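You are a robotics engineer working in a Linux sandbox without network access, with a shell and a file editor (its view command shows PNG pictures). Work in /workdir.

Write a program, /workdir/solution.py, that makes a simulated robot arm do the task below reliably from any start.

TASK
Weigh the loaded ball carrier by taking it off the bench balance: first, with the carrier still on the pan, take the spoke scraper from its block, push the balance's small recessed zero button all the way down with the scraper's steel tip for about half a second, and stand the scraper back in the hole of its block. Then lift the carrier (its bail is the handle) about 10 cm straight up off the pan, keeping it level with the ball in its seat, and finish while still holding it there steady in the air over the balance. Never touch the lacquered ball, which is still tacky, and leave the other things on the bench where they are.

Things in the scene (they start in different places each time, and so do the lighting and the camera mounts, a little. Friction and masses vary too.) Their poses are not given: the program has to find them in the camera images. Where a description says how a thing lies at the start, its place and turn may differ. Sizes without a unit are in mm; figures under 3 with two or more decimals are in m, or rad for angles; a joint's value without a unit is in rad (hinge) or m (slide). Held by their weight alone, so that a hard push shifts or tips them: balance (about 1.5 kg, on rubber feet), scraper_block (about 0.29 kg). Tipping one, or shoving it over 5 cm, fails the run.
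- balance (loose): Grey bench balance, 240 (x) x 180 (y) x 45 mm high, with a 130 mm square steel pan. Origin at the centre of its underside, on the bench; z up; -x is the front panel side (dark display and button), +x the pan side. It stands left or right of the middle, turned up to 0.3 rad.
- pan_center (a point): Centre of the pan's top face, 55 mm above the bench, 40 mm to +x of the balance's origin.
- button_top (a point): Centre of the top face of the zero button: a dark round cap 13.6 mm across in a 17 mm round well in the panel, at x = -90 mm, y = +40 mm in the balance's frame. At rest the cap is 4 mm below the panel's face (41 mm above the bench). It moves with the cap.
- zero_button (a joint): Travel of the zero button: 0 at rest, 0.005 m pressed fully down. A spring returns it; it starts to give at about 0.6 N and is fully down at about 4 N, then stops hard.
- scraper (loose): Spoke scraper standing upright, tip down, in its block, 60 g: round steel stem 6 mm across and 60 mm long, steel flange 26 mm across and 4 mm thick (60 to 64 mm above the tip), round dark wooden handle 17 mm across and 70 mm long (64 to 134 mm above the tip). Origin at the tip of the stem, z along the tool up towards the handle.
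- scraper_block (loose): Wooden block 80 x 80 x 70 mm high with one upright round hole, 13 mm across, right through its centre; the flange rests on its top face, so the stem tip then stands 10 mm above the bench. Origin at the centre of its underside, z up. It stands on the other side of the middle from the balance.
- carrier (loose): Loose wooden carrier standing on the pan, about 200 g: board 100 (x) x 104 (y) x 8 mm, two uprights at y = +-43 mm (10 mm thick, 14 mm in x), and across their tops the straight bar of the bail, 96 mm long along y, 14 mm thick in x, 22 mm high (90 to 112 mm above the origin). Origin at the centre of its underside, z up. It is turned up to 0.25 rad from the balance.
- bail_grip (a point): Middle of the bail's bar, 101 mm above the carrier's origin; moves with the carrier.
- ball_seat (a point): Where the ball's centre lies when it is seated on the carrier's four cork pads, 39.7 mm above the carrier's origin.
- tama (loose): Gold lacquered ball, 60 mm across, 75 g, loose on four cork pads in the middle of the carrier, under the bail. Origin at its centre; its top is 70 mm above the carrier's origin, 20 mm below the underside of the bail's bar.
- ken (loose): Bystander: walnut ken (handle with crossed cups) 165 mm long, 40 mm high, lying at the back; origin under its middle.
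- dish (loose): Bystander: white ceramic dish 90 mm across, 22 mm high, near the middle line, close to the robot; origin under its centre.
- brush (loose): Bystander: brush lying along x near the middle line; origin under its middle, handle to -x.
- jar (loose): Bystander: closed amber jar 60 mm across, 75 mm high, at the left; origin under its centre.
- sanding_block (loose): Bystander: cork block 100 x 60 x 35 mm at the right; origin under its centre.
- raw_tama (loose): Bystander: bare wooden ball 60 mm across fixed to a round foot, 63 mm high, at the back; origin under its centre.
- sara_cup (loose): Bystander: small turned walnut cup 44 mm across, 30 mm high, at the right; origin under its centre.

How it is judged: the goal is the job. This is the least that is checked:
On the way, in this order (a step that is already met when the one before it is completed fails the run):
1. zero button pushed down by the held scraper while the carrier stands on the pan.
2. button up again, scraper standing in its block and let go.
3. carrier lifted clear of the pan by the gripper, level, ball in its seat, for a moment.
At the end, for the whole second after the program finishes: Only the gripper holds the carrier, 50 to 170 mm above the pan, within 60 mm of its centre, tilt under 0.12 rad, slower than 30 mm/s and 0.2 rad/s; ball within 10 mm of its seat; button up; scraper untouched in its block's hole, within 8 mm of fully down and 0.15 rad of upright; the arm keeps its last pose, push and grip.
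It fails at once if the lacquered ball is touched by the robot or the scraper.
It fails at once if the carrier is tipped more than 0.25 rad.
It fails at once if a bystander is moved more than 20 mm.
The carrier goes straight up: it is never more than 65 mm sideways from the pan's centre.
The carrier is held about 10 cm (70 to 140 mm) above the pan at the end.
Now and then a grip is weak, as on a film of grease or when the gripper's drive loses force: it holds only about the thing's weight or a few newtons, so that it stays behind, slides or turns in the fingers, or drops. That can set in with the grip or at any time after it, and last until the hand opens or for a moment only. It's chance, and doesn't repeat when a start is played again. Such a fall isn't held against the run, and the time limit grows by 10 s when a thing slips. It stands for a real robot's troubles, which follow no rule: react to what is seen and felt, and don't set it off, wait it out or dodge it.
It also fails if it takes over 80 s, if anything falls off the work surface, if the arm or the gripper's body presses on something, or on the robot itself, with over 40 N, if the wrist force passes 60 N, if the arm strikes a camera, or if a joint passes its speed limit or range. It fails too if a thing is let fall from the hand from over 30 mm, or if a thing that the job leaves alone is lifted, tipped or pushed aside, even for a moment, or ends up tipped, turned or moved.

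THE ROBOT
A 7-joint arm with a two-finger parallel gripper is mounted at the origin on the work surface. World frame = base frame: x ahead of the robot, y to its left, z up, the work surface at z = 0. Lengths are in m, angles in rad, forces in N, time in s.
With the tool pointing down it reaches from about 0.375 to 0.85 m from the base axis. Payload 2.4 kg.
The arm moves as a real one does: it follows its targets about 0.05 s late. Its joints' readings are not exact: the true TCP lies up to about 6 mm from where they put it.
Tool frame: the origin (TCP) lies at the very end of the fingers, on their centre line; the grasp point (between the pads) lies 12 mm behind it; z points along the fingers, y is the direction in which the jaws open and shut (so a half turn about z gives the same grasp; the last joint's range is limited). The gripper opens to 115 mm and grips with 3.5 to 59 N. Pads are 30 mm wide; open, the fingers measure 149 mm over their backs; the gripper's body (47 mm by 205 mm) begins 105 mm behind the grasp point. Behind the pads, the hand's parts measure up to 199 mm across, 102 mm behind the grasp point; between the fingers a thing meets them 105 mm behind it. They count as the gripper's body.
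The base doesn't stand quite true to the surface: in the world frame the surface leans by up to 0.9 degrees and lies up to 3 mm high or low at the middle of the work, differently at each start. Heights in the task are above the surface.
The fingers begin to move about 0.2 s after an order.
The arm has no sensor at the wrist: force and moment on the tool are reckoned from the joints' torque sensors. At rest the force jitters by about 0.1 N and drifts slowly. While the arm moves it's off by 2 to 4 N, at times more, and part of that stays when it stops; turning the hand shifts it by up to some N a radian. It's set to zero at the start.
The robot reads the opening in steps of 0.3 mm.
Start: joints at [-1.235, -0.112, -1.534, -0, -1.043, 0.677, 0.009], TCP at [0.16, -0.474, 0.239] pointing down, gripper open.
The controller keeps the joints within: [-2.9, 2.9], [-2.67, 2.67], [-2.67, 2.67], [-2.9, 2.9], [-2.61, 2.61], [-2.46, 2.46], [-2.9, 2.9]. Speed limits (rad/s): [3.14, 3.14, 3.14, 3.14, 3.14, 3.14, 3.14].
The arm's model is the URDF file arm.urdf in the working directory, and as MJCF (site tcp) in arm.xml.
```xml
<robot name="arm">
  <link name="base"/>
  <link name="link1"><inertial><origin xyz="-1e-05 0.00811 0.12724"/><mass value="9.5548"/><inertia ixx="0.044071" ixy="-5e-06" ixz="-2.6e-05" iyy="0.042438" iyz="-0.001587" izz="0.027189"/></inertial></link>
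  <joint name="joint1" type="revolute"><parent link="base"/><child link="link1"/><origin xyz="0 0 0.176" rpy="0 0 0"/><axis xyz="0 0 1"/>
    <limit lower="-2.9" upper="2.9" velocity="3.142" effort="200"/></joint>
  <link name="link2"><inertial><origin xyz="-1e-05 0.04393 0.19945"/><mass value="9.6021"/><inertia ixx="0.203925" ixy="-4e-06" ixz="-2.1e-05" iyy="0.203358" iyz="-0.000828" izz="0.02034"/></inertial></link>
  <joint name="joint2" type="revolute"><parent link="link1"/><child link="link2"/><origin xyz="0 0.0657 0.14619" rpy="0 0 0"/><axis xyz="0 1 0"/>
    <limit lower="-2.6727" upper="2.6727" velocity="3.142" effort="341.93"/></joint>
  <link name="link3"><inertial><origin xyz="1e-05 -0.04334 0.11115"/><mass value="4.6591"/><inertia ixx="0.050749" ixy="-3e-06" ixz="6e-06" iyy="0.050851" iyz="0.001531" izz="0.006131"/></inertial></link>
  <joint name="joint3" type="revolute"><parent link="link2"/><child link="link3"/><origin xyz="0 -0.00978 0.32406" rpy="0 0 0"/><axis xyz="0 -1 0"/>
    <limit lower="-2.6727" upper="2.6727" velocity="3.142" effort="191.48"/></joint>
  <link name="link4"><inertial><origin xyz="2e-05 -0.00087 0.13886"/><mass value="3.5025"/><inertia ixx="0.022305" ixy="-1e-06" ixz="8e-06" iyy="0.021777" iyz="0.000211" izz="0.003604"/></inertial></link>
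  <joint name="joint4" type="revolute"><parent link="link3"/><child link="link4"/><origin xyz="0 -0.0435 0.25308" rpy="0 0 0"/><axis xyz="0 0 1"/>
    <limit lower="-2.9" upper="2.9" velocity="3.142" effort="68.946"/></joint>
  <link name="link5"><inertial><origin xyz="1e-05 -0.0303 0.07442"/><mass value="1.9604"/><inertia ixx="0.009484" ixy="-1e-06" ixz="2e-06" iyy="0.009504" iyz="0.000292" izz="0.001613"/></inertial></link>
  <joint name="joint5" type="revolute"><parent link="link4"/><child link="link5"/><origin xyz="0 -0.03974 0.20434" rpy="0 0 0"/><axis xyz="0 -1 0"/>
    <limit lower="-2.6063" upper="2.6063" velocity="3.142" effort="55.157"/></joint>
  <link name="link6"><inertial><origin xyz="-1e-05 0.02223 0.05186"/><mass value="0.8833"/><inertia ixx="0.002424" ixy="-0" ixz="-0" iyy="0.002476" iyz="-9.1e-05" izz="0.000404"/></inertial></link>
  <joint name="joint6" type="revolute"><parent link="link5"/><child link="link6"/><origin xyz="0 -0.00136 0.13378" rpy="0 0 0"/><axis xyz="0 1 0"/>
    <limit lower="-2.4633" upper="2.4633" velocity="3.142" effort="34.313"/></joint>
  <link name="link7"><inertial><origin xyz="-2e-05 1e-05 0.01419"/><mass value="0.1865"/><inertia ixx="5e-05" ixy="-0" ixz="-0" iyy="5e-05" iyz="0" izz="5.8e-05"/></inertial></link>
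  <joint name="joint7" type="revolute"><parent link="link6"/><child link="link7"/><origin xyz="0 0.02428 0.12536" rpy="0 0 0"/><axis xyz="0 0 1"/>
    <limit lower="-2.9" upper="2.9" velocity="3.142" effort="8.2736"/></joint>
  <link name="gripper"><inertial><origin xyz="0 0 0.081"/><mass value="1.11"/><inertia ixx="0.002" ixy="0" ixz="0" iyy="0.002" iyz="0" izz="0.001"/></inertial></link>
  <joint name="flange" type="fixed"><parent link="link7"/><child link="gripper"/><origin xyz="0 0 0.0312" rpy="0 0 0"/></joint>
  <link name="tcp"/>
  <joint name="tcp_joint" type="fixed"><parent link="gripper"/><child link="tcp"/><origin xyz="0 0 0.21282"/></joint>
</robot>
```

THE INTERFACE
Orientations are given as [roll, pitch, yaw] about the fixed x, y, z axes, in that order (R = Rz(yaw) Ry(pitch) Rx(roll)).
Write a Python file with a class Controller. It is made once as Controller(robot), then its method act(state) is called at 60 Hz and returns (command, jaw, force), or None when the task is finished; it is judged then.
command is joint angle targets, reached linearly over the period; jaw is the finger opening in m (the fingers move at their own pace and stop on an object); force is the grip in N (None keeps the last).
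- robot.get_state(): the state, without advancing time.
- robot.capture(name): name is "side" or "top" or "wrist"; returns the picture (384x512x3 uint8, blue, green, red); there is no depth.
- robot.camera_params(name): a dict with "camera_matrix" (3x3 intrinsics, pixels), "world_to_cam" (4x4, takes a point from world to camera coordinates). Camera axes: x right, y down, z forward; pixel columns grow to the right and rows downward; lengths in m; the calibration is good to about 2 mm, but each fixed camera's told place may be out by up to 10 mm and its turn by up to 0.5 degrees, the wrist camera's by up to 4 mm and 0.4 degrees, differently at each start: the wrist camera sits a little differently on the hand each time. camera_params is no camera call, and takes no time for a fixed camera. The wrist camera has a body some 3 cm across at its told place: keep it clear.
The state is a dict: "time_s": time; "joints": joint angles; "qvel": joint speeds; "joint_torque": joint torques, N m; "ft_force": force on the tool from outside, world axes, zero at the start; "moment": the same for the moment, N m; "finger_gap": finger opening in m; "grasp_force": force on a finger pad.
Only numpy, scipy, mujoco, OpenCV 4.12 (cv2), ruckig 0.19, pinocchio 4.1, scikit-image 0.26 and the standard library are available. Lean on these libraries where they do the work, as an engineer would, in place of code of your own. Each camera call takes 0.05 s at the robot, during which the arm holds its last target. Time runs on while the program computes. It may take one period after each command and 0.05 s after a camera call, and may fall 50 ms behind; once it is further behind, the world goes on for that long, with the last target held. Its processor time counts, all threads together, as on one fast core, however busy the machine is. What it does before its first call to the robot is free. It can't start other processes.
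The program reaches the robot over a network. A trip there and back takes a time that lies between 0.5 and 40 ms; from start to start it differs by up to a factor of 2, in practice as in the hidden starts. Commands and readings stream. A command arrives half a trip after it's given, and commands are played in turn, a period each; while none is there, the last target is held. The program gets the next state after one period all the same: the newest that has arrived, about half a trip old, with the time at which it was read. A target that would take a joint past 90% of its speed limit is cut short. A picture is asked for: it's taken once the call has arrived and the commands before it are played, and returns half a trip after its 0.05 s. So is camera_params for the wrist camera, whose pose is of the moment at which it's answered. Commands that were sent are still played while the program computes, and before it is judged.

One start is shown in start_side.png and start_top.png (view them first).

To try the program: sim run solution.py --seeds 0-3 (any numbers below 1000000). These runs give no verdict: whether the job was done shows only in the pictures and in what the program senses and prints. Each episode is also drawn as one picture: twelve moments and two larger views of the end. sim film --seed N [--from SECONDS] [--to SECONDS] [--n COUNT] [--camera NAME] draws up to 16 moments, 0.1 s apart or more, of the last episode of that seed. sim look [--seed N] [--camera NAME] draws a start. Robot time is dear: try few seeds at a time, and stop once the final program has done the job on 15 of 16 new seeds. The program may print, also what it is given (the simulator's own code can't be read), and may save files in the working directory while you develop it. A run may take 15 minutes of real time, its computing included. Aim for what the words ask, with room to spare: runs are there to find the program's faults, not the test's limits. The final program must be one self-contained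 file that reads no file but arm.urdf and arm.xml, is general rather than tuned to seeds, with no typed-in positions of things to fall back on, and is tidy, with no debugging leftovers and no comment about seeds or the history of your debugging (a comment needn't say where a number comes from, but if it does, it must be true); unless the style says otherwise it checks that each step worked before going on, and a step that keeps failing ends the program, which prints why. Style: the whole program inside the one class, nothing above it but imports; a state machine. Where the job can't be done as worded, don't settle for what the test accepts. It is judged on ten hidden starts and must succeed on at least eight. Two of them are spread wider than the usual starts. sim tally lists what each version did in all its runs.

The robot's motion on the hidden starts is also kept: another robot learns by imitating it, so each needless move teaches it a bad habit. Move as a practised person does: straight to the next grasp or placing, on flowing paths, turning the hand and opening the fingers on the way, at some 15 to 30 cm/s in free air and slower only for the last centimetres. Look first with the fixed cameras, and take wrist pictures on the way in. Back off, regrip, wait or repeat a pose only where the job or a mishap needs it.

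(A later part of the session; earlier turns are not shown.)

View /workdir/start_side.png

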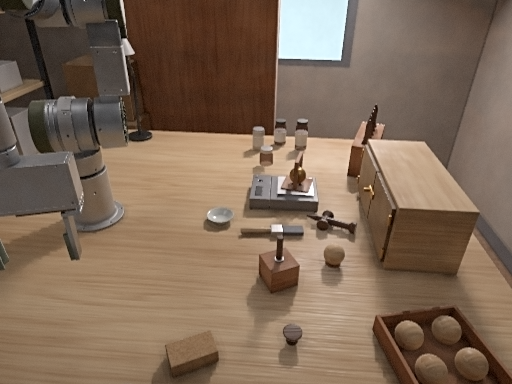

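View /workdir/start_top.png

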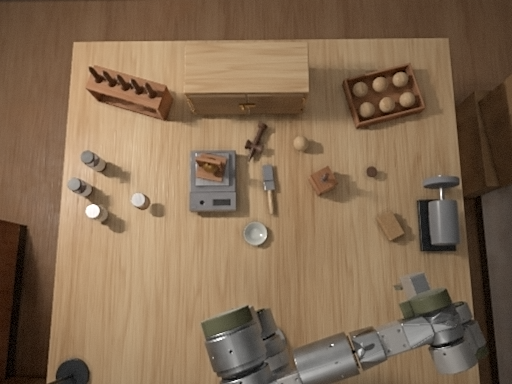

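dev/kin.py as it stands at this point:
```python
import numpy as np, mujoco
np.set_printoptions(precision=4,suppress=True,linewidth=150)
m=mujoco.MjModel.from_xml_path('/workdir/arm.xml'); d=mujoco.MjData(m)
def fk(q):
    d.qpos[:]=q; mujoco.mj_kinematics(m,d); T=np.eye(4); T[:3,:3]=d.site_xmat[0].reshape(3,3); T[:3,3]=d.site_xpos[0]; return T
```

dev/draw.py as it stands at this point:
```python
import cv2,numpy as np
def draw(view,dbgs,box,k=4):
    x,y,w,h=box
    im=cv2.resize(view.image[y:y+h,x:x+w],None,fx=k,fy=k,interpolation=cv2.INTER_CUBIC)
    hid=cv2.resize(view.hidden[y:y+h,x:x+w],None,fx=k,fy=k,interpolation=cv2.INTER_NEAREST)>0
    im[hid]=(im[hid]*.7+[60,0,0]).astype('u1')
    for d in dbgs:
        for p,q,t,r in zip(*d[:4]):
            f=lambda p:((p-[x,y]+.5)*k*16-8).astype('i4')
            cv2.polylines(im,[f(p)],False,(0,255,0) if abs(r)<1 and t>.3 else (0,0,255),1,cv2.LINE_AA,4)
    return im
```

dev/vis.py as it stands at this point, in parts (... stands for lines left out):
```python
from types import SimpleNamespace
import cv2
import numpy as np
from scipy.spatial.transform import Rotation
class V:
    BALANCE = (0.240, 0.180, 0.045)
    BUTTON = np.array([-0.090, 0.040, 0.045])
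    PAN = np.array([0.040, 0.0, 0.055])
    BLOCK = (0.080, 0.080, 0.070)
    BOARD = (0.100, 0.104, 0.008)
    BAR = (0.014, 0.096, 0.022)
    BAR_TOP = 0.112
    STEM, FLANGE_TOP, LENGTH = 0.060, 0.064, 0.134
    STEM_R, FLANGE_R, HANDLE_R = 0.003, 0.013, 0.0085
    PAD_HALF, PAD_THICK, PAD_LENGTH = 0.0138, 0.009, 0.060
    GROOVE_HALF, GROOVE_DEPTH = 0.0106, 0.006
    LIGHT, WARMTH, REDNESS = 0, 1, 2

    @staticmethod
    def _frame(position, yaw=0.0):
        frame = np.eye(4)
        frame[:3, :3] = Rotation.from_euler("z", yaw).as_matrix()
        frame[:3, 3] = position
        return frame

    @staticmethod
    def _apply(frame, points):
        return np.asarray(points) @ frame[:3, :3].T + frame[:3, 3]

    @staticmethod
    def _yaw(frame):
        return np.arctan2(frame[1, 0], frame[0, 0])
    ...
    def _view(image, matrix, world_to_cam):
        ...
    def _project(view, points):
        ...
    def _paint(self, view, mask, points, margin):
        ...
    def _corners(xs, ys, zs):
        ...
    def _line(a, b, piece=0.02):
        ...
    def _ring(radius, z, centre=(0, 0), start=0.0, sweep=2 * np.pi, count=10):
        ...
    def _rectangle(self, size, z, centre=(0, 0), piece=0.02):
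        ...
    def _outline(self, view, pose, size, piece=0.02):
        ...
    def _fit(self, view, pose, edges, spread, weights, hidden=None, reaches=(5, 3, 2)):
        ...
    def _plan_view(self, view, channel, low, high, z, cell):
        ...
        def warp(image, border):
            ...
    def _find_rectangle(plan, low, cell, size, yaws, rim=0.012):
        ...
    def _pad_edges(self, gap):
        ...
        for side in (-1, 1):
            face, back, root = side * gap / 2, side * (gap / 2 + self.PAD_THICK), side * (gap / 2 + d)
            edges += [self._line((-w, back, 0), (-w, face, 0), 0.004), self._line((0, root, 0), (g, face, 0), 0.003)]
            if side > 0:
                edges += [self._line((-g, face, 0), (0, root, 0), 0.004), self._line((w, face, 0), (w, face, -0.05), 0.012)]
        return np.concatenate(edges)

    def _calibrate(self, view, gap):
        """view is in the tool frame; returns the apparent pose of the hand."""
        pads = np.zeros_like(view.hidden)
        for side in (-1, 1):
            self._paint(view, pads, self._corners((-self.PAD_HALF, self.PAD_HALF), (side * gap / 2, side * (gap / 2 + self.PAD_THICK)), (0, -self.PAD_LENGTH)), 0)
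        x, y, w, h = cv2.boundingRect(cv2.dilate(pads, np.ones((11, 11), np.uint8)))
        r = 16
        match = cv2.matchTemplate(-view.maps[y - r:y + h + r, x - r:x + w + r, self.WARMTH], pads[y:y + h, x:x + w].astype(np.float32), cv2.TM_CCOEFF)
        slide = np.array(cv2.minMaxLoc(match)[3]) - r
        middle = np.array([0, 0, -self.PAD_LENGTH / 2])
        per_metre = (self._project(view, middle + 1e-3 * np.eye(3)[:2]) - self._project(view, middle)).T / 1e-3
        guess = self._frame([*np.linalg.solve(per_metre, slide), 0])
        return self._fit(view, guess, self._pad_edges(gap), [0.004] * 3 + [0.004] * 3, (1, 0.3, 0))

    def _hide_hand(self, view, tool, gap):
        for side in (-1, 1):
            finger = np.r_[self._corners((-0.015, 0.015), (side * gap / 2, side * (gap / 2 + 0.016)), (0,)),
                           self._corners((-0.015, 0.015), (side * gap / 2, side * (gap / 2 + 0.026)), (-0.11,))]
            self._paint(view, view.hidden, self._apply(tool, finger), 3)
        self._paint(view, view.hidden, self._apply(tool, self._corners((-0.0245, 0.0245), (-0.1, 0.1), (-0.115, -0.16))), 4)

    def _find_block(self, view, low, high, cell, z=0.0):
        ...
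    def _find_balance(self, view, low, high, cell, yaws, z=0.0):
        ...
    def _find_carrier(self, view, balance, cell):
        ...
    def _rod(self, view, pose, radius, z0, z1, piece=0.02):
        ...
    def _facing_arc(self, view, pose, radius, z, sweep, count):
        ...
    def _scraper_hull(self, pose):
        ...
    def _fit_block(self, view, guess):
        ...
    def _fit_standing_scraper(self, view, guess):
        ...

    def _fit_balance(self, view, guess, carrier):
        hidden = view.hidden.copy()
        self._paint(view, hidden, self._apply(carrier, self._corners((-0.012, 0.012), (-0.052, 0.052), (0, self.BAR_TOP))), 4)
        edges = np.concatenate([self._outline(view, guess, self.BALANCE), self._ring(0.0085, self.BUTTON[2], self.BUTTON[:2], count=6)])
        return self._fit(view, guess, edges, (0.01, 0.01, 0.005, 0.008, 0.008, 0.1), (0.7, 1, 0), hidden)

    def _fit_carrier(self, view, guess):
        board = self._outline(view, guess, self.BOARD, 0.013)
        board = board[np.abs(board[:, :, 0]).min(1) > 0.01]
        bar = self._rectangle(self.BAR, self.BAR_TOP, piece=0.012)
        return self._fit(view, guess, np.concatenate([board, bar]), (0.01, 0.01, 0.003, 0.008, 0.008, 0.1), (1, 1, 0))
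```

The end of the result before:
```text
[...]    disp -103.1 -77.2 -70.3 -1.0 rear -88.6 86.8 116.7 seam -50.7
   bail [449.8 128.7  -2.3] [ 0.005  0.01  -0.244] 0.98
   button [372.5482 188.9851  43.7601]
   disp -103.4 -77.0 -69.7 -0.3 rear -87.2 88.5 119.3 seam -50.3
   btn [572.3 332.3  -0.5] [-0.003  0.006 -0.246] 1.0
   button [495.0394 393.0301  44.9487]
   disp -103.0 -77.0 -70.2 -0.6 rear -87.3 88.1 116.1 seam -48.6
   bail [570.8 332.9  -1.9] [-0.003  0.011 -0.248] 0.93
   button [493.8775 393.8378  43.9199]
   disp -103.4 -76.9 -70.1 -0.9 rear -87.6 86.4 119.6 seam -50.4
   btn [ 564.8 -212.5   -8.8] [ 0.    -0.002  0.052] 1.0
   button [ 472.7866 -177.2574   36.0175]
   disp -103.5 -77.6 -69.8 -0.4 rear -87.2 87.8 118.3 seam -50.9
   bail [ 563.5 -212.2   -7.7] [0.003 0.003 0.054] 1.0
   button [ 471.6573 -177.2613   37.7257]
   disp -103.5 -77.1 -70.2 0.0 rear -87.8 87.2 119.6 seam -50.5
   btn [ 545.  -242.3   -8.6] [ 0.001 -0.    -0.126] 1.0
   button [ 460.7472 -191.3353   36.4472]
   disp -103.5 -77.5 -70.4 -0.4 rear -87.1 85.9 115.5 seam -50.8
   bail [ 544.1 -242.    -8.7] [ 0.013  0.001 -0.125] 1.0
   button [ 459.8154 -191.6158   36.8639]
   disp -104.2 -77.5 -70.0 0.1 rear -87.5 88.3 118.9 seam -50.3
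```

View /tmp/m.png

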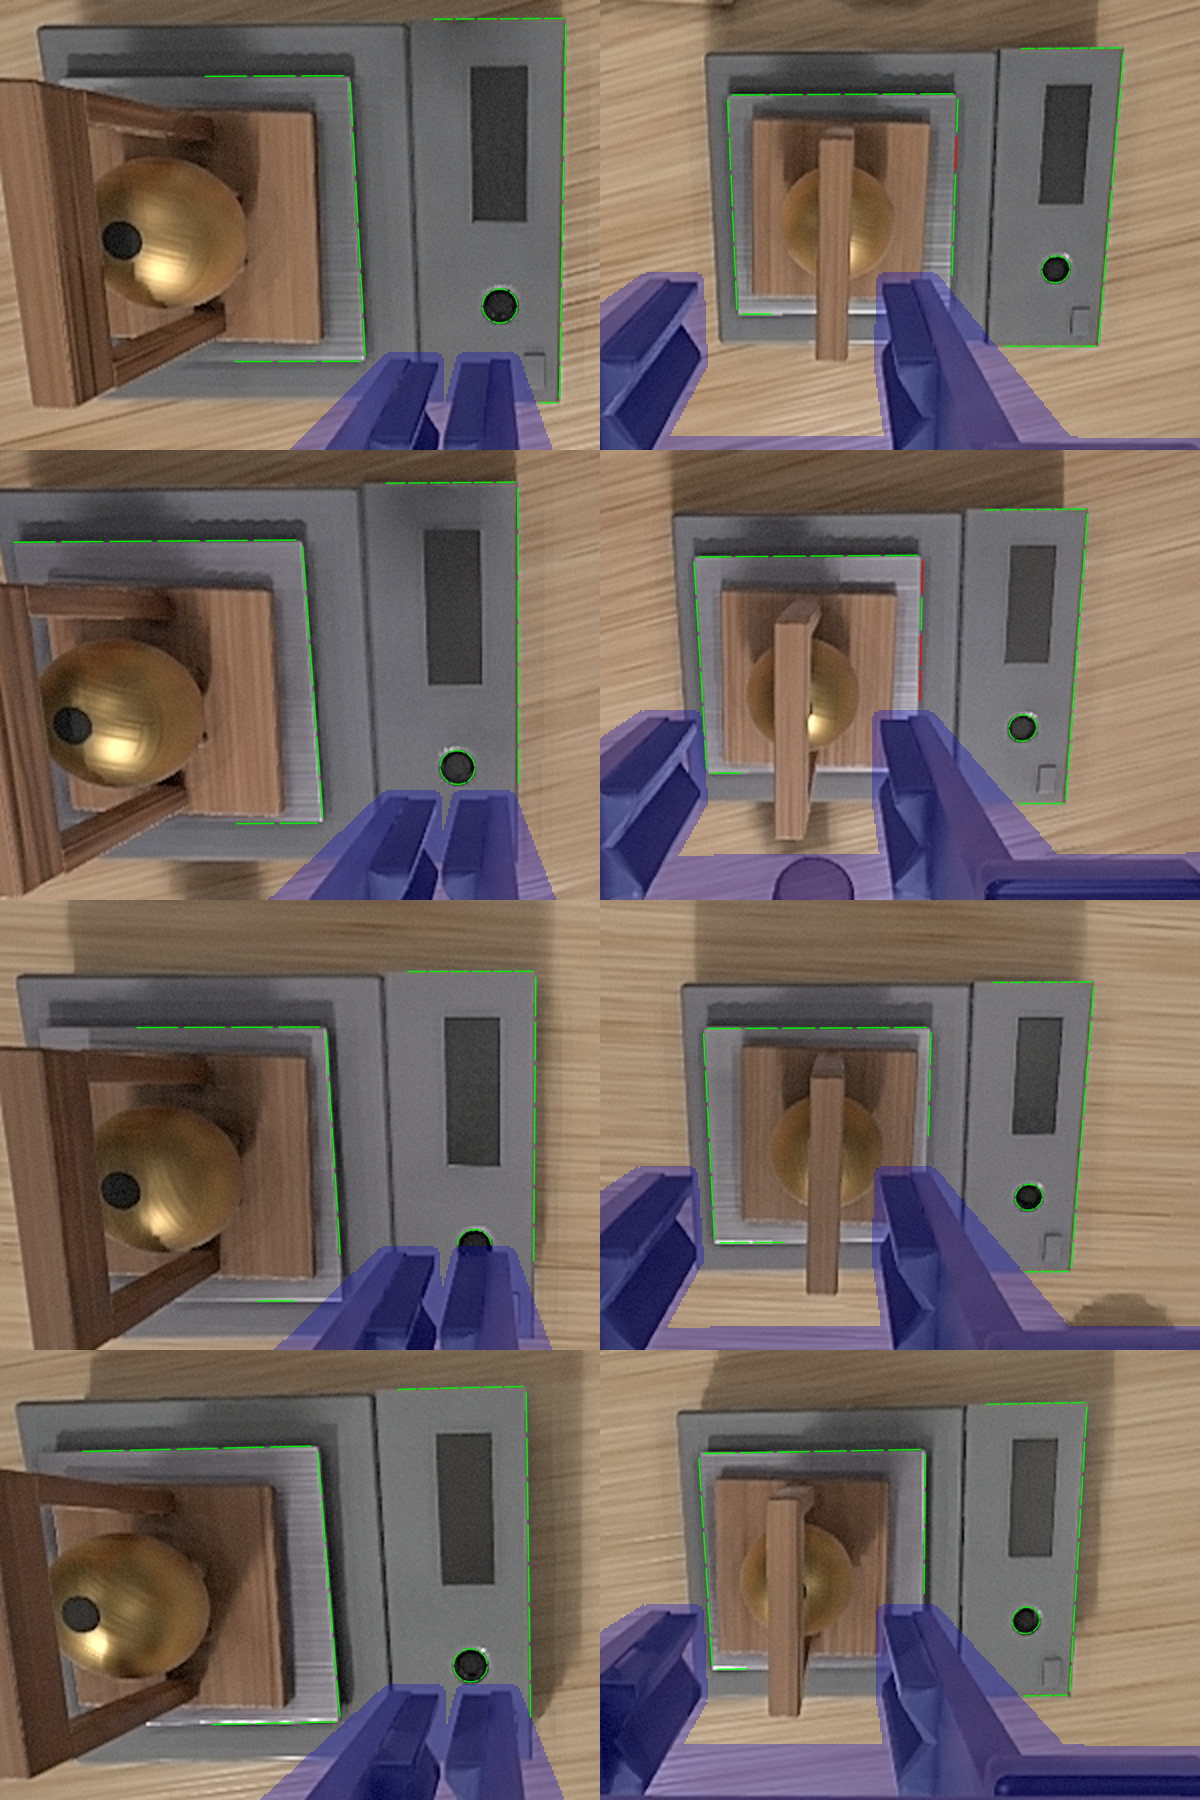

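```bash
cd /workdir; cat > /tmp/a.py <<'E'
import sys,time; sys.path.insert(0,'/workdir/dev')
from kin import *; from vis import *; from draw import *; import pickle
v=V(); o=[]
W=[([451.1,127.6,-2.4],-.243,[618,-225.5,-6.4],1.118),([572.3,332.3,-.5],-.246,[519.4,-121.2,.9],1.248),([564.8,-212.5,-8.8],.052,[445.9,123.2,-5.6],1.236),([545,-242.3,-8.6],-.126,[501,306.5,-.7],1.12)]
for i in range(4):
  D=pickle.load(open(f'/workdir/data/p1_{i}.pkl','rb')); P={p['name']:p for p in D['pics']}; row=[]
  for c in('top','side'):
    p=P[c]; top=v._view(p['im'],p['p']['camera_matrix'],p['p']['world_to_cam'])
    w=W[i]; ds=[]
    for T,sz in((v._frame(np.array(w[0])/1e3,w[1]),v.BALANCE),(v._frame(np.array(w[2])/1e3,w[3]),v.BLOCK)):
        px=v._project(top,v._apply(T,v._rectangle(sz,sz[2]))); ds.append((px,px,np.ones(len(px)),np.zeros(len(px))))
    row.append(draw(top,ds,(130,130,260,130) if c=='top' else (130,160,260,130),3))
  o.append(np.hstack(row))
cv2.imwrite('/tmp/m.png',np.vstack(o))
E
OMP_NUM_THREADS=1 python /tmp/a.py
```

View /tmp/m.png

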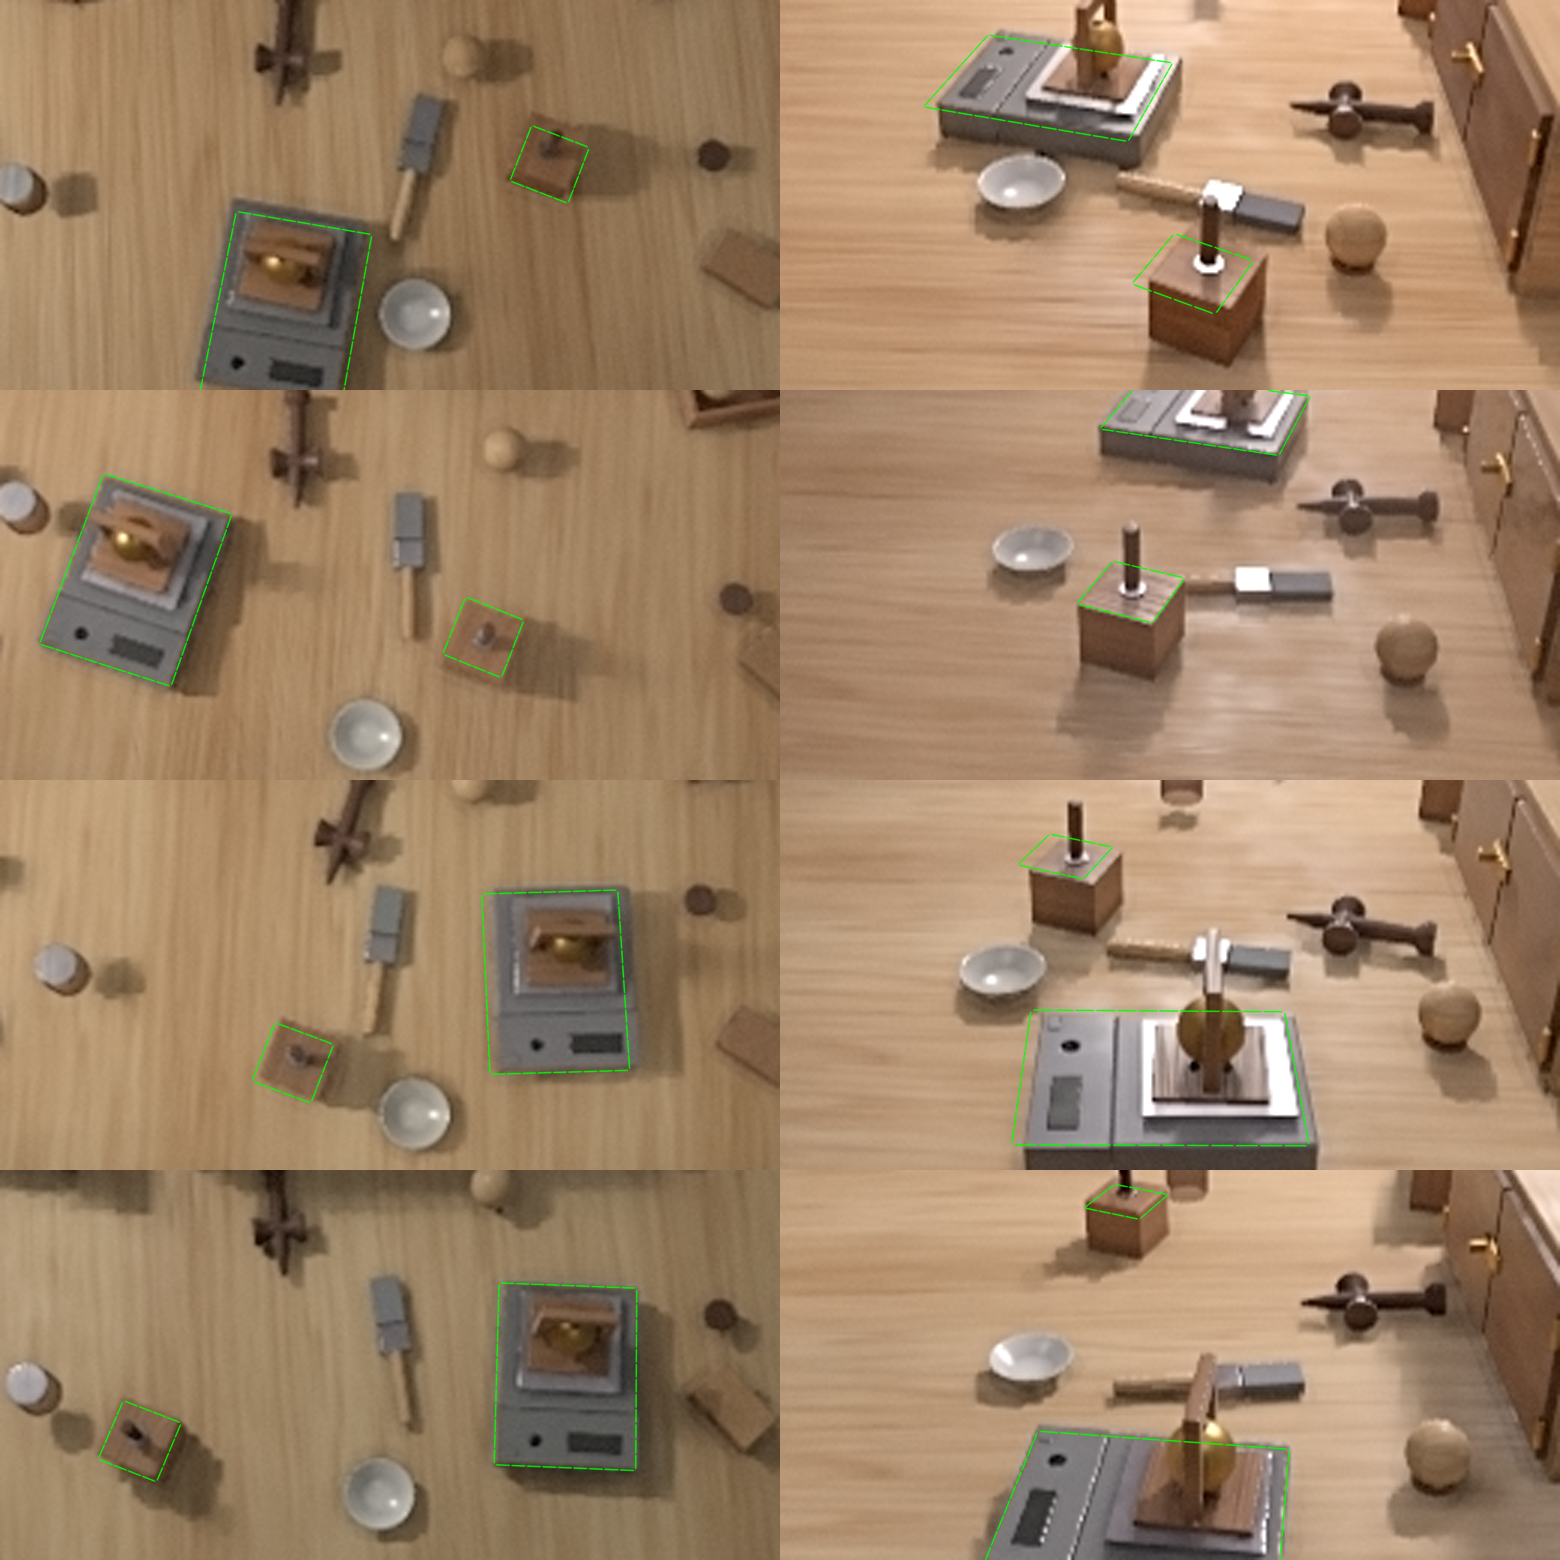

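```bash
cd /workdir; cat > dev/top.py <<'E'
from collections import Counter, deque
from types import SimpleNamespace

import cv2
import mujoco
import numpy as np
import ruckig
from scipy.spatial.transform import Rotation


class Controller:
    """Zeroes the balance with the scraper, puts the scraper back and lifts the carrier.

    A state machine: each state is a generator that yields once per control period and
    returns the next state, or None to end. Poses are 4x4 matrices; units are m, rad, N, s.
    """

    PERIOD = 1 / 60
    TRIES = 5

    # Things on the bench, each in its own frame.
    BALANCE = (0.240, 0.180, 0.045)
    BUTTON = np.array([-0.090, 0.040, 0.045])  # centre of the well's rim
    BUTTON_DOWN = 0.009  # pressed cap below the rim
    WELL_R = 0.0085
    DISPLAY, DISPLAY_CENTRE = (0.026, 0.070), (-0.090, -0.035)
    PAN, PAN_SIZE = np.array([0.040, 0.0, 0.055]), (0.130, 0.130)
    BLOCK = (0.080, 0.080, 0.070)
    BOARD = (0.100, 0.104, 0.008)
    BAR, BAR_TOP = (0.014, 0.096, 0.022), 0.112
    BALL_SEAT = np.array([0.0, 0.0, 0.0397])
    STEM, FLANGE_TOP, LENGTH = 0.060, 0.064, 0.134
    STEM_R, FLANGE_R, HANDLE_R = 0.003, 0.013, 0.0085

    # Finger pads; a V groove runs along each and centres the scraper's handle.
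    PAD_HALF, PAD_THICK, PAD_LENGTH = 0.0138, 0.009, 0.060
    GROOVE_HALF, GROOVE_DEPTH = 0.0106, 0.006

    # How the job is done.
    OPENING = 0.050
    EMPTY_GAP = 0.003
    SCRAPER_GRIP, CARRIER_GRIP = 25.0, 35.0
    SCRAPER_HOLD = 0.069  # fingertips above the scraper's tip, just clear of the flange
    CARRIER_HOLD = 0.086  # fingertips above the carrier's underside
    TRAVEL_HEIGHT = 0.205
    LIFT = 0.100
    PRESS_FORCE, PRESS_TIME = 8.0, 0.5
    FAST, BRISK, SLOW = 0.28, 0.18, 0.035
    ACCELERATION, JERK = 0.9, 6.0
    TURN_RADIUS = 0.2  # path length that a radian of turning counts for

    # Channels of a view's maps.
    LIGHT, WARMTH, REDNESS = 0, 1, 2

    def __init__(self, robot):
        self.robot = robot
        self.model = mujoco.MjModel.from_xml_path("arm.xml")
        self.data = mujoco.MjData(self.model)
        self.planner = ruckig.Ruckig(1)
        self.sensed = None
        self.forces = deque(maxlen=12)
        self.joints = self.posture = None
        self.jaw, self.grip = 0.115, self.SCRAPER_GRIP
        self.clock, self.legs = 0.0, []
        self.base = self.target = self.goal = None
        self.camera_matrix = self.tool_to_camera = None
        self.balance = self.carrier = self.block = self.scraper = None
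        self.held = None  # the scraper's pose in the tool frame while it is gripped
        self.zeroed = False
        self.tries = Counter()
        self.state = self._survey()

    def act(self, state):
        self.sensed = state
        self.forces.append(np.array(state["ft_force"]))
        while self.state is not None:
            try:
                next(self.state)
            except StopIteration as ended:
                self.state = self._enter(ended.value)
            else:
                self._advance()
                return self.joints.copy(), self.jaw, self.grip
        return None

    def _enter(self, state):
        return None if state is None else state()

    def _retry(self, state, trouble):
        self.tries[state.__name__] += 1
        if self.tries[state.__name__] >= self.TRIES:
            return self._give_up(f"{trouble}, and trying again has not helped")
        print(f"{self.sensed['time_s']:.1f} s: {trouble}")
        return state

    def _give_up(self, reason):
        print(f"{self.sensed['time_s']:.1f} s: stopping, {reason}")

    # ---------------------------------------------------------------- states

    def _survey(self):
        """Finds the things from above, and the wrist camera's place from the finger pads."""
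        view = self._fixed_view("top")
        self.balance, contrast = self._find_balance(view, (0.25, -0.55), (0.85, 0.55), 0.006, np.arange(-0.5, 0.51, 0.05))
        self.carrier, _ = self._find_carrier(view, self.balance, 0.004)
        side = -0.45 if self.balance[1, 3] > 0 else 0.0
        self.block, redness = self._find_block(view, (0.3, side), (0.8, side + 0.45), 0.005)
        calibrated = self._calibrate_wrist()
        if self.joints is None:
            self.joints = np.array(self.robot.get_state()["joints"])
            self.posture = self.joints.copy()
            self.base = self.target = self.goal = self._tool(self.joints)
        yield
        if contrast < 0.08 or redness < 0.012:
            return self._retry(self._survey, "the top camera does not show the balance and the block")
        if not calibrated:
            return self._retry(self._survey, "the wrist camera does not show the finger pads")
        return self._reach_scraper

    def _reach_scraper(self):
        """Goes over the block and looks for the scraper's handle."""
        self.jaw, self.held = self.OPENING, None
        hand = self._hand_down(self._yaw(self.balance))
        self._travel(self._viewpoint(self.block[:2, 3], self.TRAVEL_HEIGHT, hand), hand)
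        yield from self._follow()
        view = yield from self._wrist_view()
        if not self._see_block(view):
            return self._retry(self._reach_scraper, "the wrist camera does not show the block")
        if not self._see_standing_scraper(view):
            return self._retry(self._reach_scraper, "the scraper is not in its block")
        return self._grip_scraper

    def _grip_scraper(self):
        grasp = self.scraper[:3, 3] + [0, 0, self.SCRAPER_HOLD]
        blocked = yield from self._descend(grasp, lined_up=0.085, slow=0.010)
        if not blocked:
            yield from self._close(self.SCRAPER_GRIP)
        if blocked or not self.EMPTY_GAP < self.sensed["finger_gap"] < 0.012:
            yield from self._let_go(self.TRAVEL_HEIGHT)
            return self._retry(self._reach_scraper, "the fingers missed the scraper's handle")
        self.held = self._hanging(self.SCRAPER_HOLD)
        return self._reach_button

    def _reach_button(self):
        """Draws the scraper out, carries it round the carrier and looks at the button."""
        hand = self._hand_down(self._yaw(self.balance))
        self._rise(self.TRAVEL_HEIGHT + self.block[2, 3])
        button = self._apply(self.balance, self.BUTTON)
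        self._travel(self._viewpoint(button[:2], button[2] + 0.13, hand), hand, round_carrier=True)
        if (yield from self._follow(self._empty)):
            return self._lost_scraper()
        view = yield from self._wrist_view()
        self._see_held_scraper(view)
        if not self._see_balance(view):
            return self._retry(self._reach_button, "the wrist camera does not show the button")
        return self._press_button

    def _press_button(self):
        rim = self._apply(self.balance, self.BUTTON)
        over = self._tool_for_tip(rim)
        self._approach(over + [0, 0, 0.008], lined_up=0.012, slow=0.0)
        self._go(over - [0, 0, 0.002], speed=self.SLOW, blend=0.2)
        yield from self._follow(self._empty)
        rest = np.mean(self.forces, axis=0)[2]
        pressed = 0.0
        while pressed < self.PRESS_TIME and not self._empty():
            push = self._force()[2] - rest
            if self.goal[2, 3] < over[2] - self.BUTTON_DOWN - 0.014:
                break
            if pressed or push > self.PRESS_FORCE - 1.5:
                pressed += self.PERIOD
            speed = np.clip(0.003 * (self.PRESS_FORCE - push), -0.01, 0.016)
            self._nudge([0, 0, -speed * self.PERIOD])
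            yield
        depth = over[2] - self._tool()[2, 3]
        print('depth', depth, pressed)
        if self._empty():
            return self._lost_scraper()
        self.zeroed = pressed >= self.PRESS_TIME and depth > 0.005
        if not self.zeroed:
            return self._retry(self._reach_button, "the button did not go all the way down")
        return self._reach_block

    def _reach_block(self):
        """Carries the scraper back and looks at the hole."""
        hand = self.goal[:3, :3]
        self._rise(self._apply(self.balance, self.BUTTON)[2] + 0.13)
        self._travel(self._viewpoint(self.block[:2, 3], self.TRAVEL_HEIGHT + self.block[2, 3], hand, 0.0), hand, round_carrier=True)
        if (yield from self._follow(self._empty)):
            return self._lost_scraper()
        view = yield from self._wrist_view()
        self._see_held_scraper(view)
        if not self._see_block(view):
            return self._retry(self._reach_block, "the wrist camera does not show the block")
        return self._stand_scraper

    def _stand_scraper(self):
        mouth = self._tool_for_tip(self._apply(self.block, [0, 0, self.BLOCK[2]]))
        self._approach(mouth + [0, 0, 0.007], lined_up=0.012, slow=0.0)
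        self._go(mouth - [0, 0, 0.006], speed=self.SLOW, blend=0.2)
        self._go(mouth - [0, 0, self.STEM - 0.007], speed=0.1, blend=0.15)
        self._go(mouth - [0, 0, self.STEM], speed=self.SLOW, blend=0.2)
        yield from self._follow(self._resistance(7.0))
        if mouth[2] - self._tool()[2, 3] < self.STEM - 0.012:
            return self._retry(self._reach_block, "the scraper did not enter the hole")
        yield from self._open()
        view = yield from self._wrist_view()
        standing = self._see_standing_scraper(view)
        self._rise(self.TRAVEL_HEIGHT + self.block[2, 3])
        if not standing:
            return self._retry(self._reach_scraper, "the scraper does not stand in its block")
        return self._reach_bail

    def _reach_bail(self):
        """Goes over the carrier and looks at its bail."""
        self.jaw = self.OPENING
        hand = self._hand_down(self._yaw(self.carrier))
        self._travel(self._viewpoint(self.carrier[:2, 3], self.carrier[2, 3] + self.BAR_TOP + 0.045, hand, 0.0), hand)
        yield from self._follow()
        view = yield from self._wrist_view()
        if not (self._see_balance(view) and self._see_carrier(view)):
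            return self._retry(self._reach_bail, "the wrist camera does not show the carrier on the pan")
        return self._grip_bail

    def _grip_bail(self):
        grasp = self._apply(self.carrier, [0, 0, self.CARRIER_HOLD])
        blocked = yield from self._descend(grasp, lined_up=0.035, slow=0.010, hand=self._hand_down(self._yaw(self.carrier)))
        if not blocked:
            yield from self._close(self.CARRIER_GRIP)
        if blocked or abs(self.sensed["finger_gap"] - self.BAR[0]) > 0.004:
            yield from self._let_go(grasp[2] + 0.06)
            return self._retry(self._reach_bail, "the fingers missed the bail")
        return self._lift_carrier

    def _lift_carrier(self):
        grasp = self.goal[:3, 3].copy()
        in_hand = np.linalg.inv(self._tool()) @ self.carrier
        self._go(grasp + [0, 0, self.LIFT], speed=0.15, acceleration=0.4)
        yield from self._follow(self._empty)
        yield from self._wait(0.15)
        view = yield from self._wrist_view()
        pose, share = self._fit_carrier(view, view.tool @ in_hand)
        print('lifted', (pose[:3, 3] - self.carrier[:3, 3]) * 1000, share)
        return None

    def _lost_scraper(self):
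        return self._give_up("the scraper is lost")

    # ---------------------------------------------------------------- hand and senses

    def _close(self, force):
        """Shuts the fingers and waits until they have stopped."""
        self.jaw, self.grip = 0.0, force
        gaps = deque(maxlen=5)
        for _ in range(round(1.5 / self.PERIOD)):
            yield
            gaps.append(self.sensed["finger_gap"])
            if len(gaps) == gaps.maxlen and np.ptp(gaps) < 0.0005 and gaps[-1] < 0.03:
                return

    def _open(self):
        self.jaw, self.held = self.OPENING, None
        for _ in range(round(1.5 / self.PERIOD)):
            yield
            if self.sensed["finger_gap"] > self.OPENING - 0.015:
                return

    def _let_go(self, height):
        yield from self._open()
        self._rise(height)

    def _empty(self):
        return self.sensed["finger_gap"] < self.EMPTY_GAP

    def _force(self):
        return np.mean(list(self.forces)[-3:], axis=0)

    def _resistance(self, limit):
        """A test for something pushing up on the tool, against the force felt now."""
        rest = np.mean(self.forces, axis=0)[2]
        return lambda: self._force()[2] - rest > limit

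    def _hanging(self, reach):
        """Pose in the tool frame of a scraper held along the fingers, its tip `reach` beyond them."""
        return self._frame([0, 0, reach]) @ np.diag([1.0, -1.0, -1.0, 1.0])

    def _tool_for_tip(self, tip):
        return tip - self.goal[:3, :3] @ self.held[:3, 3]

    # ---------------------------------------------------------------- motion

    def _tool(self, joints=None):
        self.data.qpos[:] = self.sensed["joints"] if joints is None else joints
        mujoco.mj_kinematics(self.model, self.data)
        pose = self._frame(self.data.site_xpos[0])
        pose[:3, :3] = self.data.site_xmat[0].reshape(3, 3)
        return pose

    def _solve_joints(self, pose, joints):
        """Damped least squares from `joints`."""
        jacobian = np.zeros((6, 7))
        for _ in range(2):
            error = self._twist(self._tool(joints), pose)
            mujoco.mj_comPos(self.model, self.data)
            mujoco.mj_jacSite(self.model, self.data, jacobian[:3], jacobian[3:], 0)
            joints = joints + jacobian.T @ np.linalg.solve(jacobian @ jacobian.T + 1e-5 * np.eye(6), error)
        return np.clip(joints, *(self.model.jnt_range.T + [[0.03], [-0.03]]))

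    def _advance(self):
        """Moves the target on by one period. Legs that overlap in time add up, which rounds the corners."""
        self.clock += self.PERIOD
        while self.legs and self.clock >= self.legs[0].end:
            leg = self.legs.pop(0)
            self.base = self._moved(self.base, leg.direction * leg.profile.at_time(leg.profile.duration)[0][0])
        self.target = self.base
        for leg in self.legs:
            if self.clock > leg.start:
                self.target = self._moved(self.target, leg.direction * leg.profile.at_time(self.clock - leg.start)[0][0])
        self.joints = self._solve_joints(self.target, self.joints)

    def _add_leg(self, twist, order, start):
        profile = ruckig.Trajectory(1)
        self.planner.calculate(order, profile)
        self.legs.append(SimpleNamespace(direction=twist / self._length(twist), profile=profile,
                                         start=start, end=start + profile.duration))

    def _length(self, twist):
        return np.hypot(np.linalg.norm(twist[:3]), self.TURN_RADIUS * np.linalg.norm(twist[3:]))

    def _go(self, position, hand=None, speed=FAST, blend=0.0, acceleration=ACCELERATION):
        """Queues a straight leg that starts `blend` seconds before the earlier legs end."""
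        goal = self._frame(position)
        goal[:3, :3] = self.goal[:3, :3] if hand is None else hand
        twist = self._twist(self.goal, goal)
        if self._length(twist) < 1e-5:
            return
        order = ruckig.InputParameter(1)
        order.target_position = [self._length(twist)]
        order.max_velocity, order.max_acceleration, order.max_jerk = [speed], [acceleration], [self.JERK]
        start = max([self.clock] + [max(leg.end - blend, leg.start) for leg in self.legs])
        self._add_leg(twist, order, start)
        self.goal = goal

    def _nudge(self, shift):
        self.base = self.goal = self._moved(self.goal, np.r_[shift, 0, 0, 0])

    def _brake(self):
        twist = sum((leg.direction * leg.profile.at_time(self.clock - leg.start)[1][0]
                     for leg in self.legs if leg.start < self.clock), np.zeros(6))
        self.legs, self.base, self.goal = [], self.target, self.target
        if self._length(twist) > 1e-3:
            order = ruckig.InputParameter(1)
            order.control_interface = ruckig.ControlInterface.Velocity
            order.current_velocity = [self._length(twist)]
            order.max_acceleration, order.max_jerk = [2.0], [40.0]
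            self._add_leg(twist, order, self.clock)
            leg = self.legs[0]
            self.goal = self._moved(self.base, leg.direction * leg.profile.at_time(leg.profile.duration)[0][0])

    def _follow(self, stop=None):
        """Plays the queued legs; brakes and returns True if `stop` comes true on the way."""
        while self.legs:
            if stop is not None and stop():
                self._brake()
                yield from self._follow()
                return True
            yield
        return False

    def _wait(self, seconds):
        for _ in range(round(seconds / self.PERIOD)):
            yield

    def _rise(self, height):
        if height > self.goal[2, 3]:
            self._go([*self.goal[:2, 3], height])

    def _travel(self, position, hand, round_carrier=False):
        """Queues the shortest way there that keeps off the robot's base and, if asked, the carrier."""
        start, end = self.goal[:2, 3], np.asarray(position[:2])
        keep_out = [(np.zeros(2), 0.37)] + [(self.carrier[:2, 3], 0.10)] * round_carrier
        vias = np.r_[[(start + end) / 2], np.mgrid[0.25:0.8:0.01, -0.5:0.5:0.01].reshape(2, -1).T]
        cost = np.linalg.norm(vias - start, axis=1) + np.linalg.norm(vias - end, axis=1)
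        cost[0] -= 1e-4
        for centre, radius in keep_out:
            for point in (start, end):
                along = vias - point
                share = np.clip(along @ (centre - point) / (np.sum(along ** 2, axis=1) + 1e-12), 0, 1)
                distance = np.linalg.norm(point + share[:, None] * along - centre, axis=1)
                cost += 10 * np.maximum(0, min(radius, np.linalg.norm(point - centre)) - distance)
        blend = 0.35
        if cost.argmin():
            via = vias[cost.argmin()]
            first, second = np.linalg.norm(via - start), np.linalg.norm(via - end)
            whole = self._frame(position)
            whole[:3, :3] = hand
            part = self._moved(self.goal, self._twist(self.goal, whole) * first / (first + second))
            self._go([*via, part[2, 3]], part[:3, :3], blend=blend)
            blend = self.FAST / self.ACCELERATION + self.ACCELERATION / self.JERK
        self._go(position, hand, blend=blend)

    def _approach(self, position, lined_up, slow, hand=None):
        """Queues a descent that is over `position` from `lined_up` above it and slow for the last `slow`."""
        position = np.asarray(position)
        self._go([*position[:2], self.goal[2, 3]], hand, speed=self.BRISK)
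        sideways = self.legs[-1].profile.duration if self.legs else 0.0
        free_fall = max(0.0, self.goal[2, 3] - position[2] - lined_up)
        self._go(position + [0, 0, slow], speed=self.BRISK, blend=min(sideways, 0.25 + free_fall / self.BRISK))
        self._go(position, speed=self.SLOW, blend=0.25)

    def _descend(self, position, lined_up, slow, hand=None):
        self._approach(position, lined_up, slow, hand)
        return (yield from self._follow(self._resistance(12.0)))

    @staticmethod
    def _hand_down(yaw):
        """Fingers pointing down and shutting along the x axis of a thing turned by `yaw`."""
        return Rotation.from_euler("xyz", [np.pi, 0, yaw + np.pi / 2]).as_matrix()

    @staticmethod
    def _viewpoint(place, height, hand, back=0.012):
        """Tool position from which the wrist camera sees `place` clear of the fingers."""
        return np.r_[place - back * hand[:2, 0], height]

    # ---------------------------------------------------------------- looking

    def _fixed_view(self, name):
        camera = self.robot.camera_params(name)
        return self._view(self.robot.capture(name), camera["camera_matrix"], camera["world_to_cam"])

    def _wrist_view(self):
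        """A wrist picture in the world frame, with the hand masked out."""
        yield
        before = self.robot.get_state()
        image = self.robot.capture("wrist")
        after = self.robot.get_state()
        late = min(1.0, 0.05 / max(after["time_s"] - before["time_s"], 1e-3))
        tool = self._tool(late * np.array(before["joints"]) + (1 - late) * np.array(after["joints"]))
        view = self._view(image, self.camera_matrix, self.tool_to_camera @ np.linalg.inv(tool))
        view.tool = tool
        self._hide_hand(view, tool, before["finger_gap"], after["finger_gap"])
        return view

    def _calibrate_wrist(self):
        """Corrects the camera's told place on the hand so that the pads are seen where they are."""
        image = self.robot.capture("wrist")
        camera = self.robot.camera_params("wrist")
        state = self.robot.get_state()
        self.camera_matrix = camera["camera_matrix"]
        told = camera["world_to_cam"] @ self._tool(state["joints"])
        correction, share = self._fit_pads(self._view(image, self.camera_matrix, told), state["finger_gap"])
        self.tool_to_camera = told @ correction
        return share > 0.6

    def _see_block(self, view):
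        place = self.block[:2, 3]
        guess, _ = self._find_block(view, place - 0.1, place + 0.1, 0.002, self.block[2, 3])
        pose, share = self._fit_block(view, guess)
        if share > 0.6:
            self.block = pose
        return share > 0.6

    def _see_standing_scraper(self, view):
        self.scraper, share = self._fit_standing_scraper(view, self.block @ self._frame([0, 0, self.BLOCK[2] - self.STEM]))
        return share > 0.5

    def _see_held_scraper(self, view):
        pass

    def _see_balance(self, view):
        place, yaws = self.balance[:2, 3], self._yaw(self.balance) + np.arange(-0.09, 0.1, 0.03)
        guess, _ = self._find_balance(view, place - 0.2, place + 0.2, 0.003, yaws, self.balance[2, 3])
        self.carrier, _ = self._find_carrier(view, guess, 0.002)
        pose, share = self._fit_balance(view, guess, self.carrier)
        if share > 0.6:
            self.balance = pose
            self.carrier[2, 3] = self._apply(pose, self.PAN)[2]
        return share > 0.6

    def _see_carrier(self, view):
        pose, share = self._fit_carrier(view, self.carrier)
        if share > 0.6:
            self.carrier = pose
        return share > 0.6

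    @staticmethod
    def _twist(start, end):
        return np.r_[end[:3, 3] - start[:3, 3], Rotation.from_matrix(end[:3, :3] @ start[:3, :3].T).as_rotvec()]

    @staticmethod
    def _moved(pose, twist):
        moved = pose.copy()
        moved[:3, 3] += twist[:3]
        moved[:3, :3] = Rotation.from_rotvec(twist[3:]).as_matrix() @ pose[:3, :3]
        return moved

E
python - <<'E'
s=open('/workdir/dev/vis.py').read()
s=s[s.index("    @staticmethod\n    def _frame"):]
s=s.replace("def _calibrate(self","def _fit_pads(self")
s=s.replace("def _hide_hand(self, view, tool, gap):\n        for side in (-1, 1):","def _hide_hand(self, view, tool, *gaps):\n        for side in (-1, 1):")
s=s.replace("(side * gap / 2, side * (gap / 2 + 0.016))","(side * min(gaps) / 2, side * (max(gaps) / 2 + 0.016))").replace("(side * gap / 2, side * (gap / 2 + 0.026))","(side * min(gaps) / 2, side * (max(gaps) / 2 + 0.026))")
a=s.index("        edges = np.concatenate([self._outline(view, guess, self.BALANCE)"); b=s.index("    def _fit_carrier")
s=s[:a]+'''        x, y, z = -self.BALANCE[0] / 2, self.BALANCE[1] / 2, self.BALANCE[2]
        edges = np.concatenate([self._line((x, -y, z), (x, y, z)),
                                self._line((x, -y, z), (x / 2, -y, z), 0.01), self._line((x, y, z), (x / 2, y, z), 0.01),
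                                self._rectangle(self.PAN_SIZE, self.PAN[2], self.PAN[:2]),
                                self._rectangle(self.DISPLAY, z, self.DISPLAY_CENTRE),
                                self._ring(self.WELL_R, z, self.BUTTON[:2], count=6)])
        return self._fit(view, guess, edges, (0.01, 0.01, 0.01, 0.008, 0.008, 0.1), (1, 0.5, 0), hidden)

'''+s[b:]
open('/workdir/solution.py','w').write(open('/workdir/dev/top.py').read()+s)
E
cat > dev/wrap.py <<'E'
import numpy as np, pickle, os, time
ns={}; exec(open('/workdir/solution.py').read(),ns); Base=ns['Controller']
np.set_printoptions(precision=3,suppress=True,linewidth=150)
class Controller(Base):
    def __init__(s,robot):
        s.log=[]; s.views=[]; s.events=[]; s.cur=None
        super().__init__(robot)
    def _enter(s,st):
        s.events.append((s.sensed['time_s'],getattr(st,'__name__',None))); return super()._enter(st)
    def _view(s,image,K,W):
        v=super()._view(image,K,W); v.rec=dict(im=image,K=K,W=W,t=s.sensed['time_s'],fits=[],state=s.events[-1][1] if s.events else 'survey',gap=s.sensed['finger_gap'],
           known={k:None if getattr(s,k) is None else getattr(s,k).copy() for k in('block','balance','carrier','held','scraper','tool_to_camera')}); s.views.append(v); return v
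    def _fit(s,view,pose,edges,*a,**k):
        T,sh=super()._fit(view,pose,edges,*a,**k)
        import sys; view.rec['fits'].append((sys._getframe(1).f_code.co_name,T,sh,s._project(view,s._apply(T,edges)))); return T,sh
    def act(s,st):
        try: r=super().act(st)
        except Exception:
            import traceback; print(traceback.format_exc()); r=None
        if r is None:
            for v in s.views: v.rec['tool']=getattr(v,'tool',None)
            name='/workdir/data/r_%03d_%03d_%d.pkl'%(s.views[0].rec['W'][0,3]*1e4%1000,s.views[0].rec['W'][1,3]*1e4%1000,time.time()%100000)
            pickle.dump(dict(log=s.log,views=[v.rec for v in s.views],events=s.events),open(name,'wb')); print(name,' '.join('%s@%.1f'%(e[1],e[0]) for e in s.events)); return None
        s.log.append((st,r[0],s.target.copy(),r[1])); return r
E
sim run dev/wrap.py --seeds 2-3
```

```text
seed 2: ran (19.74 s)
  peaks (forces smoothed over 0.04 s; joint_speed as a share of its limit): {'wrist_N': 2.86, 'joint_speed': 0.27}
  printed:
    4.9 s: the fingers missed the scraper's handle
    8.3 s: the fingers missed the scraper's handle
    11.7 s: the fingers missed the scraper's handle
    15.0 s: the fingers missed the scraper's handle
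    18.4 s: stopping, the fingers missed the scraper's handle, and trying again has not helped
    /workdir/data/r_358_943_16853.pkl _reach_scraper@0.2 _grip_scraper@2.6 _reach_scraper@4.9 _grip_scraper@5.9 _reach_scraper@8.3 _grip_scraper@9.3 _reach_scraper@11.7 _grip_scraper@12.7 _reach_scraper@15.0 _grip_scraper@16.0 None@18.4
seed 3: ran (16.05 s)
  peaks (forces smoothed over 0.04 s; joint_speed as a share of its limit): {'wrist_N': 41.88, 'joint_speed': 0.28}
  printed:
    5.4 s: the fingers missed the scraper's handle
    7.8 s: the fingers missed the scraper's handle
    10.1 s: the fingers missed the scraper's handle
    12.4 s: the fingers missed the scraper's handle
    14.7 s: stopping, the fingers missed the scraper's handle, and trying again has not helped
    /workdir/data/r_989_660_16849.pkl _reach_scraper@0.2 _grip_scraper@3.0 _reach_scraper@5.4 _grip_scraper@6.4 _reach_scraper@7.8 _grip_scraper@8.8 _reach_scraper@10.1 _grip_scraper@11.2 _reach_scraper@12.4 _grip_scraper@13.5 None@14.7
seed 2 drawn, picture: /workdir/pics/film_8_2.png
seed 3 drawn, picture: /workdir/pics/film_8_3.png
2 run
```

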